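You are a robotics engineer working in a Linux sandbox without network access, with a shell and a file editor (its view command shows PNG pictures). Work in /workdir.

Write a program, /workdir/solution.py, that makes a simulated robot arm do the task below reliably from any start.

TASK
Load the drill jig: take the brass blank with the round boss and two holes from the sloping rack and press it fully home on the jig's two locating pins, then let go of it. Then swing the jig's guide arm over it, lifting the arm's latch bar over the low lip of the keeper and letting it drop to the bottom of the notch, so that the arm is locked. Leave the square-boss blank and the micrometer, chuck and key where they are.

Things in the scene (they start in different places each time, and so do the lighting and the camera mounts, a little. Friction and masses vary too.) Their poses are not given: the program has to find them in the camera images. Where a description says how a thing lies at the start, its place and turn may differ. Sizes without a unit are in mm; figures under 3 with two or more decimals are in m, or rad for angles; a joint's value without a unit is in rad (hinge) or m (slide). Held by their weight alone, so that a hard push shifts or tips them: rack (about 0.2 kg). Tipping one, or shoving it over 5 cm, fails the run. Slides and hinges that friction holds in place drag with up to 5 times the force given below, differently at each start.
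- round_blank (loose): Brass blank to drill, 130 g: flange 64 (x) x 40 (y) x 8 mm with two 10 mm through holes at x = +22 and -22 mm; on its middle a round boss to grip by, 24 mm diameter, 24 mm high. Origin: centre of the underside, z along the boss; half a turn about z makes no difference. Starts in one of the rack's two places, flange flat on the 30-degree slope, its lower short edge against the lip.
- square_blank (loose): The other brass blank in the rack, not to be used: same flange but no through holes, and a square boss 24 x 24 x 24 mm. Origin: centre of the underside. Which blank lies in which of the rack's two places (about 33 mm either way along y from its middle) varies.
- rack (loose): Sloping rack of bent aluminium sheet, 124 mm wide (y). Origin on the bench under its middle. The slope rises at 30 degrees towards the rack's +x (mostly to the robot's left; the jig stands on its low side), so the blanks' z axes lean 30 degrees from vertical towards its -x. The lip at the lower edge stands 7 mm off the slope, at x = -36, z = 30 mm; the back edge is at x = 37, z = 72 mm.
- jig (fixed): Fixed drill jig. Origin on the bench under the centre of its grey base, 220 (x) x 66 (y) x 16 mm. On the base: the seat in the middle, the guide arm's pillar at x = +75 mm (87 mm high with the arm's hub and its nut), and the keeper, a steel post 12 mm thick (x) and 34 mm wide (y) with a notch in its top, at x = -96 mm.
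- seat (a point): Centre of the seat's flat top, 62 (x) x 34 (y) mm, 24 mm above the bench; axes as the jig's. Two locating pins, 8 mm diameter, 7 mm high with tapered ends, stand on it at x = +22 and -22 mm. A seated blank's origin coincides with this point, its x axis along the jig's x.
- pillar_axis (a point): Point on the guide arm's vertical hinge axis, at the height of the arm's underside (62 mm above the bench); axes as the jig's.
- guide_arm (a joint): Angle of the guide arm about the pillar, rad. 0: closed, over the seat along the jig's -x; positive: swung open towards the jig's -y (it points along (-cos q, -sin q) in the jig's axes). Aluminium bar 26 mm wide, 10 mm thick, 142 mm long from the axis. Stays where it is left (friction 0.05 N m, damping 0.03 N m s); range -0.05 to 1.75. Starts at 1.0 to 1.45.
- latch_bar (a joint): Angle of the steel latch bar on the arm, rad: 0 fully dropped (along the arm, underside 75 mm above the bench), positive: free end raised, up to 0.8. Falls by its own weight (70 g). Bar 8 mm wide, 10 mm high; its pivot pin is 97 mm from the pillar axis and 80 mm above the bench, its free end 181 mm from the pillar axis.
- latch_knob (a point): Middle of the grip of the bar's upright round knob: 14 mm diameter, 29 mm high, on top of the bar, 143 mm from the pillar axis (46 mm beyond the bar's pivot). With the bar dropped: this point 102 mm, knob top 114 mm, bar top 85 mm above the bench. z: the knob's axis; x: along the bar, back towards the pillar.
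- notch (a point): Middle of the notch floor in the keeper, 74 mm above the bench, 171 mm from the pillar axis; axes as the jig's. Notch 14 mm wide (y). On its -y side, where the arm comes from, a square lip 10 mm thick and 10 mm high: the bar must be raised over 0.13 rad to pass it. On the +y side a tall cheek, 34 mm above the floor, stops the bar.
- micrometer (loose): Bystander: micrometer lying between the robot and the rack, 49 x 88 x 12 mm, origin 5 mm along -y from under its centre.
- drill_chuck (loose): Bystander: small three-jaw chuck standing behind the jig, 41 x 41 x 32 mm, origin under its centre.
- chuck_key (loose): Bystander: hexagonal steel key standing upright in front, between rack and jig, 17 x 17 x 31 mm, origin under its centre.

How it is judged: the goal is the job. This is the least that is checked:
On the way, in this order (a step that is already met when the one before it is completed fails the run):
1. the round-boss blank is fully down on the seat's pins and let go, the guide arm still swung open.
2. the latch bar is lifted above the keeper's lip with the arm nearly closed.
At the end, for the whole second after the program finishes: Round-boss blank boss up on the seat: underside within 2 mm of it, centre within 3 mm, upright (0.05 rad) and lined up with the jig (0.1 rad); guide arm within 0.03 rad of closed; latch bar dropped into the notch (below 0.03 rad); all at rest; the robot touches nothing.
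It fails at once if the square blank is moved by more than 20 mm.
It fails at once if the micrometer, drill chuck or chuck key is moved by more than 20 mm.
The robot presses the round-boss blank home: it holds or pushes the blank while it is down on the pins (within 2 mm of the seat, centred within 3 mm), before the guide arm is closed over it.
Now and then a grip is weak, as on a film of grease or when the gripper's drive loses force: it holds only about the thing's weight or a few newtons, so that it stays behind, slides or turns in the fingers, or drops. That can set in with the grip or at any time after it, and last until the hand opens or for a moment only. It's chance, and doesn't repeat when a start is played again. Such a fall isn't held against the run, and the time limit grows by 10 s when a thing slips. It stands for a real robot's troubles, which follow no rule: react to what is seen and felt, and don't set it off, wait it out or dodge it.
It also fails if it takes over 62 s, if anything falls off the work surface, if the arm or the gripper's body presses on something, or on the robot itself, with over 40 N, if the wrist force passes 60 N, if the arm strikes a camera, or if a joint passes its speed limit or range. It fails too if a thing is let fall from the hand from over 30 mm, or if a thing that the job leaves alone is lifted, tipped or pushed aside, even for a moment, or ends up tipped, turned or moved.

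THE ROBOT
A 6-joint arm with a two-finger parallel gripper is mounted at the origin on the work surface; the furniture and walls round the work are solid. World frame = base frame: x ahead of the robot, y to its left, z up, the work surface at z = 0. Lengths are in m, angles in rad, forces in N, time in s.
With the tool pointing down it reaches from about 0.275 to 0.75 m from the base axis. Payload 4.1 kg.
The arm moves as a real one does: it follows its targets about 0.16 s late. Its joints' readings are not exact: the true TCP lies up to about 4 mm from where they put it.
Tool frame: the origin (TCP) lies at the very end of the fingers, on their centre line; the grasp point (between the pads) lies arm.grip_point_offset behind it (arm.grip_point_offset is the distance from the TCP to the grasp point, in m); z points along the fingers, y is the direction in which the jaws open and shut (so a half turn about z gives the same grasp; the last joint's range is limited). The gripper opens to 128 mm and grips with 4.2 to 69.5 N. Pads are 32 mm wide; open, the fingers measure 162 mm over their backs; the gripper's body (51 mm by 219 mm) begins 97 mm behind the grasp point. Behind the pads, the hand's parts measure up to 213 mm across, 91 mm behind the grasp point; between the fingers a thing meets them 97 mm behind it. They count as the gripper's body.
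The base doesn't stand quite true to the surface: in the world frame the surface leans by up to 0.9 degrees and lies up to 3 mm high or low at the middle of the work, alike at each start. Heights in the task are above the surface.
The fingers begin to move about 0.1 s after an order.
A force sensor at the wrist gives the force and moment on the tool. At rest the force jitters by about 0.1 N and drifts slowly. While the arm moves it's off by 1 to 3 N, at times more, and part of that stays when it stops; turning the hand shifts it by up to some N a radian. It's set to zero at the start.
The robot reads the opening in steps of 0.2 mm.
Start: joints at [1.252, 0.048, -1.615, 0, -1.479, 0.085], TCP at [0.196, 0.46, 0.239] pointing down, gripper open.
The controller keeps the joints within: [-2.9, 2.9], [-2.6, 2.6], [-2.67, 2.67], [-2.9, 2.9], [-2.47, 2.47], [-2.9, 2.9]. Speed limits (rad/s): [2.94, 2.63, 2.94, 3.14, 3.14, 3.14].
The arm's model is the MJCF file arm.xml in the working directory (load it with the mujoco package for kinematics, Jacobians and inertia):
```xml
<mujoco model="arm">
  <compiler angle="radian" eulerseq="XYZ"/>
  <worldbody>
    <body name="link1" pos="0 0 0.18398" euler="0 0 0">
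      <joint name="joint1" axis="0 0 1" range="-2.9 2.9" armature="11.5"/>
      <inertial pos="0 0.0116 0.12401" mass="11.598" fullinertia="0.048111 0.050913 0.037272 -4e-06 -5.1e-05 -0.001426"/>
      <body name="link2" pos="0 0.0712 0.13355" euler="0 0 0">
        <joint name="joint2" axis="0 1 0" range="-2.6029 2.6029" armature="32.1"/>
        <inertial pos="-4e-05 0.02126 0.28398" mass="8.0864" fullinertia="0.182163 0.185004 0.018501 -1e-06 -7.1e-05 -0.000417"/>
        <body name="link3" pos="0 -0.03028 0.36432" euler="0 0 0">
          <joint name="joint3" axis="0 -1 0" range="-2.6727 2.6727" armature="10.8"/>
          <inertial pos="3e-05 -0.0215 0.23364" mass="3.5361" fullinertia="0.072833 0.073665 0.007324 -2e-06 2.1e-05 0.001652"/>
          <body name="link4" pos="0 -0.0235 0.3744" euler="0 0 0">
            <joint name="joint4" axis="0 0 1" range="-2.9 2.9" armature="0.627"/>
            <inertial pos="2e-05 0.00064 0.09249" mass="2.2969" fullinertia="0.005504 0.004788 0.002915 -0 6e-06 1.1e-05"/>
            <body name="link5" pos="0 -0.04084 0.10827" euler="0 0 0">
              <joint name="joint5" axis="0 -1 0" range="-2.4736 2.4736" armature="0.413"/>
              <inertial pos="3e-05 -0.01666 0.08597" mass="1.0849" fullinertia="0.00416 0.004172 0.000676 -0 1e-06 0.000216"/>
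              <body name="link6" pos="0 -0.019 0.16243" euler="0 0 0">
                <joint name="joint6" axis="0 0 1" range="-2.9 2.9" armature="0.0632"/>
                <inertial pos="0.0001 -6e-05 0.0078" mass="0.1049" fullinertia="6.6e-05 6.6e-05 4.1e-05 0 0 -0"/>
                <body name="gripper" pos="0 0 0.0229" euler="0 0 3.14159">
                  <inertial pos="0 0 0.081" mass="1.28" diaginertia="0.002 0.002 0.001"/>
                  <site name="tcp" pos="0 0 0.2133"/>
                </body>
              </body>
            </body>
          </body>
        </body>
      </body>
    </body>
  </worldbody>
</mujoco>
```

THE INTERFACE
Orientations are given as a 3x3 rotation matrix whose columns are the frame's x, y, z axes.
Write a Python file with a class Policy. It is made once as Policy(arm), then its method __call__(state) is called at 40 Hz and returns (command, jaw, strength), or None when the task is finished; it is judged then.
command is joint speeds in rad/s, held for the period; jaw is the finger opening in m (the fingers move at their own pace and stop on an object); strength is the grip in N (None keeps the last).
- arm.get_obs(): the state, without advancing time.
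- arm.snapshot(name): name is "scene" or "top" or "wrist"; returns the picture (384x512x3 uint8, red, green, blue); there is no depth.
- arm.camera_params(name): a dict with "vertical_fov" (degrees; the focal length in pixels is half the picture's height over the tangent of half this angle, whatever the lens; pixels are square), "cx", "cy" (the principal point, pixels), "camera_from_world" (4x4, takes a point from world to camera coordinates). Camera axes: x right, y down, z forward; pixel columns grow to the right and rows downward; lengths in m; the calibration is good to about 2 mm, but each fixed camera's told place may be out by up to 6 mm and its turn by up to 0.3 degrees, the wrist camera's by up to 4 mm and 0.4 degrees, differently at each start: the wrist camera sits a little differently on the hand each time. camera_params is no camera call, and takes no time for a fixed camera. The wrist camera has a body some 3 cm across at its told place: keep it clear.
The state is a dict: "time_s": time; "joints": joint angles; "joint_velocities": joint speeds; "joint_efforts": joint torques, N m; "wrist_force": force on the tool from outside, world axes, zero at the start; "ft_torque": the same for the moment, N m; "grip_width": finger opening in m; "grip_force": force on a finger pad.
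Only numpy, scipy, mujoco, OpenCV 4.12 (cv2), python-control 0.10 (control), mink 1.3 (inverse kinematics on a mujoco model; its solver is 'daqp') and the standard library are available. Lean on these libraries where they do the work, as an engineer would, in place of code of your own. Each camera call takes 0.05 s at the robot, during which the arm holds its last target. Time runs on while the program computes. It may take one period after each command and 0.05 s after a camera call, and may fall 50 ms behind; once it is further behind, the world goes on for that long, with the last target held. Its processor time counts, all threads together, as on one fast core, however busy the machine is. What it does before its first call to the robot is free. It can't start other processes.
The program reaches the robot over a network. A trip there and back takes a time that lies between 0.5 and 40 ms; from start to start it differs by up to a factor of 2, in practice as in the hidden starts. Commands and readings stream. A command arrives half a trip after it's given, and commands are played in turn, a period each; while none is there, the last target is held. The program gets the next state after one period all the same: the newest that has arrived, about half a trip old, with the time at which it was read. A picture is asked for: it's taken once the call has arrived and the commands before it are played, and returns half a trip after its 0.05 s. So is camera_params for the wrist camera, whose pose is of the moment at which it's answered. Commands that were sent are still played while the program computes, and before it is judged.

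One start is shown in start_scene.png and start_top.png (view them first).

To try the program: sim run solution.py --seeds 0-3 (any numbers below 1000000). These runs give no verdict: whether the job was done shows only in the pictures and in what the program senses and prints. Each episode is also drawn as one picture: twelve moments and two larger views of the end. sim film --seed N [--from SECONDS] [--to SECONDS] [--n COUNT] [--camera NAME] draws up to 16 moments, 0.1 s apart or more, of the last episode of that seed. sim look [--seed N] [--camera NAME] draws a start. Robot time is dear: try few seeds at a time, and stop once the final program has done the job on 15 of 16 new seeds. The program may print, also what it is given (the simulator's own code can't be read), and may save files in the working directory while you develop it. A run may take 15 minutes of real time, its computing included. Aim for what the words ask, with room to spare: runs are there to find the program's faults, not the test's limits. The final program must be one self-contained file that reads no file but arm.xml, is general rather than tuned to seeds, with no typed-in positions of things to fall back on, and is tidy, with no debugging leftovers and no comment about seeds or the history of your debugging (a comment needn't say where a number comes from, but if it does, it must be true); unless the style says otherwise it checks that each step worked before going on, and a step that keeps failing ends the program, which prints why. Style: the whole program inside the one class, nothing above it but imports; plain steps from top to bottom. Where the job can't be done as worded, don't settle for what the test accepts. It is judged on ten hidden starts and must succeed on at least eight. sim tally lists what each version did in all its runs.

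View /workdir/start_scene.png

View /workdir/start_top.png

```bash
cd /workdir; ls -la; sim --help; sim run --help; sim film --help; sim look --help; nproc; python -V
```

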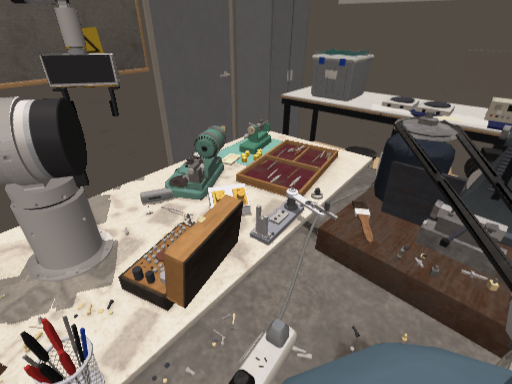

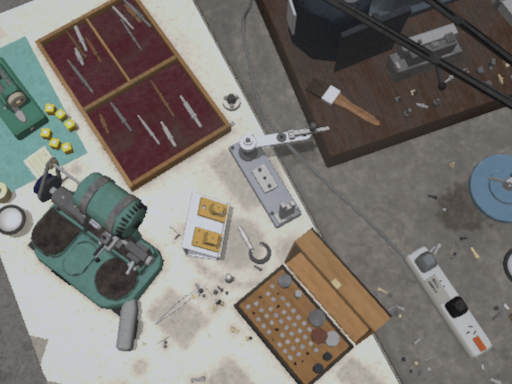

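```text
total 576
drwxr-xr-x  3 agent agent   4096 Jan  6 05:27 .
drwxr-xr-x 23 root  root    4096 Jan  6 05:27 ..
-rw-r--r--  1 agent agent   2093 Jan  1  1970 arm.xml
drwxr-xr-x  2 agent agent   4096 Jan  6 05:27 pics
-rw-r--r--  1 agent agent 261757 Jan  1  1970 start_scene.png
-rw-r--r--  1 agent agent 308039 Jan  1  1970 start_top.png
usage: sim [-h] {run,look,film,tally} ...

positional arguments:
  {run,look,film,tally}

options:
  -h, --help            show this help message and exit
usage: sim run [-h] [--seeds SEEDS] [--film] program

positional arguments:
  program

options:
  -h, --help     show this help message and exit
  --seeds SEEDS
  --film
usage: sim film [-h] [--seed SEED] [--from START] [--to STOP] [--n N]
                [--camera CAMERA]

options:
  -h, --help       show this help message and exit
  --seed SEED
  --from START
  --to STOP
  --n N
  --camera CAMERA
usage: sim look [-h] [--seed SEED] [--camera CAMERA]

options:
  -h, --help       show this help message and exit
  --seed SEED
  --camera CAMERA
4
Python 3.13.15
```

```bash
cd /workdir; for s in 0 1 2 3; do for c in top wrist scene; do sim look --seed $s --camera $c; done; done; ls pics; sim tally
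```

```text
picture: /workdir/pics/look_1.png
picture: /workdir/pics/look_2.png
picture: /workdir/pics/look_3.png
picture: /workdir/pics/look_4.png
picture: /workdir/pics/look_5.png
picture: /workdir/pics/look_6.png
picture: /workdir/pics/look_7.png
picture: /workdir/pics/look_8.png
picture: /workdir/pics/look_9.png
picture: /workdir/pics/look_10.png
picture: /workdir/pics/look_11.png
picture: /workdir/pics/look_12.png
look_1.png
look_10.png
look_11.png
look_12.png
look_2.png
look_3.png
look_4.png
look_5.png
look_6.png
look_7.png
look_8.png
look_9.png
no runs yet
```

```bash
cd /workdir; python -c "
import cv2,numpy as np
im=[cv2.imread(f'pics/look_{i}.png') for i in range(1,13)]
print(im[0].shape)
cv2.imwrite('m.png',np.vstack([np.hstack(im[3*i:3*i+3]) for i in range(4)]))"
```

View /workdir/m.png

```text
(384, 512, 3)
```

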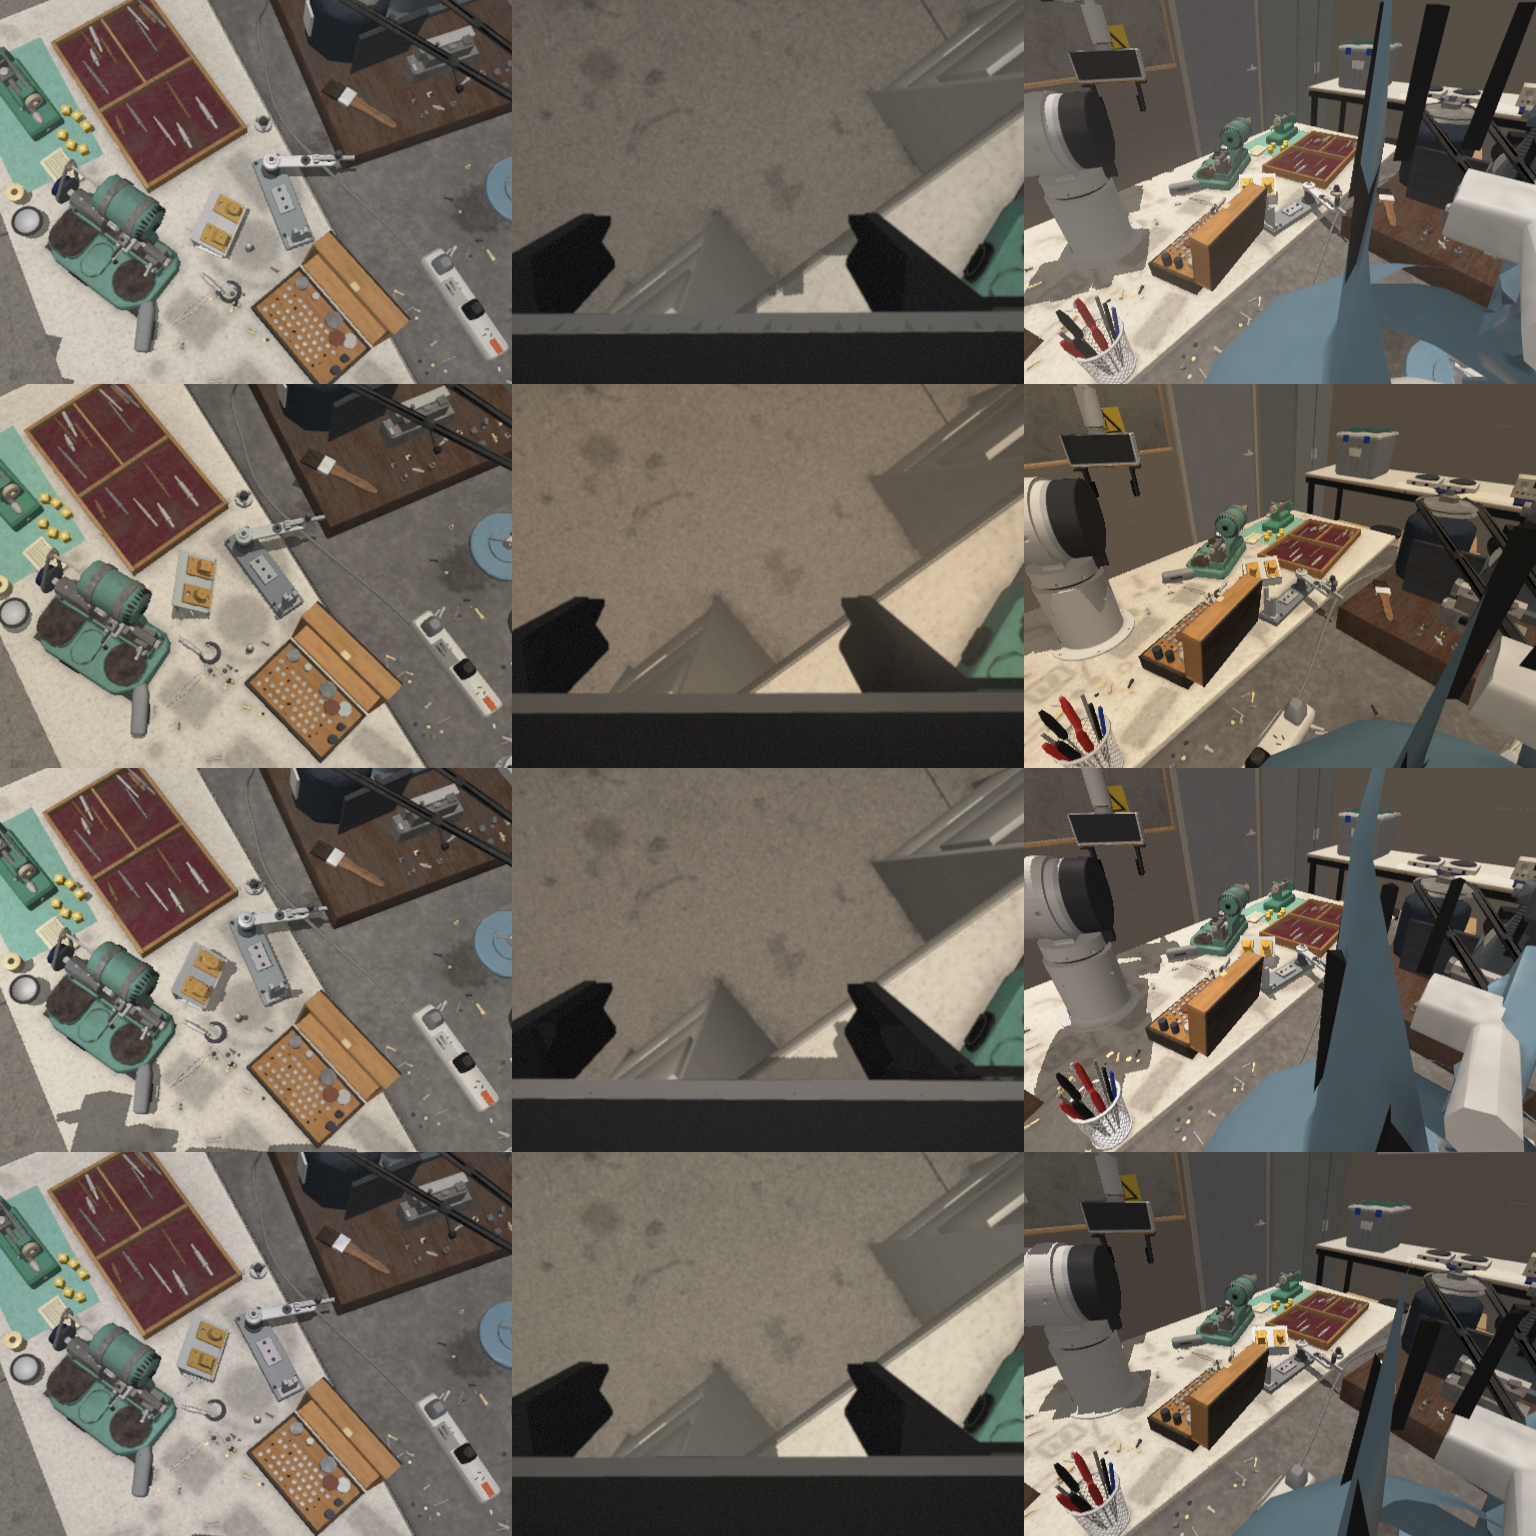

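```bash
cd /workdir; mkdir -p d; cat > probe0.py <<'E'
import numpy as np, pickle, mujoco, time, os
class Policy:
    def __init__(s, arm):
        s.arm=arm
        np.set_printoptions(precision=4,suppress=True)
        print([a for a in dir(arm) if not a.startswith('_')], arm.grip_point_offset)
        st=arm.get_obs(); print(st)
        m=mujoco.MjModel.from_xml_path('arm.xml'); d=mujoco.MjData(m); d.qpos[:]=st['joints']; mujoco.mj_forward(m,d)
        T=np.eye(4); T[:3,:3]=d.site_xmat[0].reshape(3,3); T[:3,3]=d.site_xpos[0]; print(T)
        out={}
        for c in ['top','scene','wrist']:
            p=arm.camera_params(c); print(c,p); print(np.linalg.inv(p['camera_from_world']))
            out[c]=(arm.snapshot(c),p)
        print(np.linalg.inv(T)@np.linalg.inv(p['camera_from_world']))
        pickle.dump(out,open(f'd/p0_{len(os.listdir("d"))}.pkl','wb'))
    def __call__(s,st): return None
E
sim run probe0.py --seeds 0-1; ls d
```

```text
seed 0: ran (1.49 s)
  peaks (forces smoothed over 0.04 s; joint_speed as a share of its limit): {'wrist_N': 0.03, 'joint_speed': 0.0}
  printed:
    ['IKError', 'camera_params', 'get_obs', 'grip_point_offset', 'snapshot'] 0.0115
    {'time_s': 0.0, 'joints': array([ 1.2519,  0.0486, -1.6145,  0.0001, -1.4789,  0.0849]), 'joint_velocities': array([ 0.0009, -0.0005, -0.002 , -0.0008, -0.0008, -0.0003]), 'joint_efforts': array([ -0.1144, -33.1617,  32.0695,  -1.4206,  -0.0031,   0.0068]), 'wrist_force': array([0., 0., 0.]), 'ft_torque': array([-0.    , -0.0007,  0.0004]), 'grip_force': 0.0, 'grip_width': 0.128384}
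    [[ 0.3929  0.9196 -0.0002  0.1964]
     [ 0.9196 -0.3929 -0.0004  0.4597]
     [-0.0004 -0.     -1.      0.2383]
     [ 0.      0.      0.      1.    ]]
    top {'vertical_fov': 34.39096938419524, 'cx': 255.93282016700752, 'cy': 198.90209062573544, 'camera_from_world': array([[-0.1943, -0.9809, -0.0068, -0.0521],
           [-0.9354,  0.1873, -0.2999,  0.5126],
           [ 0.2954, -0.0519, -0.954 ,  1.2483],
           [ 0.    ,  0.    ,  0.    ,  1.    ]])}
    [[-0.1943 -0.9354  0.2954  0.1006]
     [-0.9809  0.1873 -0.0519 -0.0824]
     [-0.0068 -0.2999 -0.954   1.3442]
     [ 0.      0.      0.      1.    ]]
    scene {'vertical_fov': 68.84360691946497, 'cx': 252.58102432713372, 'cy': 190.0615827647466, 'camera_from_world': array([[ 0.8155, -0.5776, -0.0363, -0.4781],
           [-0.3236, -0.4031, -0.856 ,  0.1541],
           [ 0.4798,  0.7099, -0.5156,  0.7871],
           [ 0.    ,  0.    ,  0.    ,  1.    ]])}
    [[ 0.8155 -0.3236  0.4798  0.0621]
     [-0.5776 -0.4031  0.7099 -0.7728]
     [-0.0363 -0.856  -0.5156  0.5204]
     [ 0.      0.      0.      1.    ]]
    wrist {'vertical_fov': 55.06000115795201, 'cx': 246.6732568810843, 'cy': 191.92241757983945, 'camera_from_world': array([[ 0.9197, -0.3925, -0.0004, -0.0177],
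           [-0.3828, -0.8972,  0.2202,  0.4609],
           [-0.0868, -0.2024, -0.9754,  0.5469],
           [ 0.    ,  0.    ,  0.    ,  1.    ]])}
    [[ 0.9197 -0.3828 -0.0868  0.2402]
     [-0.3925 -0.8972 -0.2024  0.5173]
     [-0.0004  0.2202 -0.9754  0.4319]
     [ 0.      0.      0.      1.    ]]
    [[ 0.0004 -0.9755 -0.2198  0.07  ]
     [ 1.      0.0005 -0.0002  0.0176]
     [ 0.0003 -0.2198  0.9755 -0.1937]
     [ 0.      0.      0.      1.    ]]
seed 1: ran (1.49 s)
  peaks (forces smoothed over 0.04 s; joint_speed as a share of its limit): {'wrist_N': 0.03, 'joint_speed': 0.0}
  printed:
    ['IKError', 'camera_params', 'get_obs', 'grip_point_offset', 'snapshot'] 0.0115
    {'time_s': 0.0, 'joints': array([ 1.2519,  0.0486, -1.6145,  0.0001, -1.4789,  0.0849]), 'joint_velocities': array([-0.0004,  0.0005, -0.0018, -0.    ,  0.0029,  0.0014]), 'joint_efforts': array([ -0.1108, -33.1839,  32.0778,  -1.4181,   0.0156,   0.0157]), 'wrist_force': array([0., 0., 0.]), 'ft_torque': array([0.008 , 0.0053, 0.003 ]), 'grip_force': 0.0, 'grip_width': 0.128384}
    [[ 0.3929  0.9196 -0.0002  0.1964]
     [ 0.9196 -0.3929 -0.0004  0.4597]
     [-0.0004 -0.     -1.      0.2383]
     [ 0.      0.      0.      1.    ]]
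    top {'vertical_fov': 34.39096938419524, 'cx': 255.93282016700752, 'cy': 198.90209062573544, 'camera_from_world': array([[-0.2603, -0.9654, -0.0169, -0.041 ],
           [-0.9263,  0.2546, -0.2777,  0.4887],
           [ 0.2724, -0.0566, -0.9605,  1.2541],
           [ 0.    ,  0.    ,  0.    ,  1.    ]])}
    [[-0.2603 -0.9263  0.2724  0.1004]
     [-0.9654  0.2546 -0.0566 -0.093 ]
     [-0.0169 -0.2777 -0.9605  1.3396]
     [ 0.      0.      0.      1.    ]]
    scene {'vertical_fov': 68.84360691946497, 'cx': 252.58102432713372, 'cy': 190.0615827647466, 'camera_from_world': array([[ 0.8146, -0.58  , -0.0108, -0.4956],
           [-0.3058, -0.4135, -0.8576,  0.1607],
           [ 0.4929,  0.7019, -0.5142,  0.76  ],
           [ 0.    ,  0.    ,  0.    ,  1.    ]])}
    [[ 0.8146 -0.3058  0.4929  0.0782]
     [-0.58   -0.4135  0.7019 -0.7544]
     [-0.0108 -0.8576 -0.5142  0.5232]
     [ 0.      0.      0.      1.    ]]
    wrist {'vertical_fov': 55.06000115795201, 'cx': 246.6732568810843, 'cy': 191.92241757983945, 'camera_from_world': array([[ 0.9197, -0.3925, -0.0004, -0.0177],
           [-0.3828, -0.8972,  0.2202,  0.4609],
           [-0.0868, -0.2024, -0.9754,  0.5469],
           [ 0.    ,  0.    ,  0.    ,  1.    ]])}
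    [[ 0.9197 -0.3828 -0.0868  0.2402]
     [-0.3925 -0.8972 -0.2024  0.5173]
     [-0.0004  0.2202 -0.9754  0.4319]
     [ 0.      0.      0.      1.    ]]
    [[ 0.0004 -0.9755 -0.2198  0.07  ]
     [ 1.      0.0005 -0.0002  0.0176]
     [ 0.0003 -0.2198  0.9755 -0.1937]
     [ 0.      0.      0.      1.    ]]
2 run
p0_0.pkl
p0_1.pkl
```

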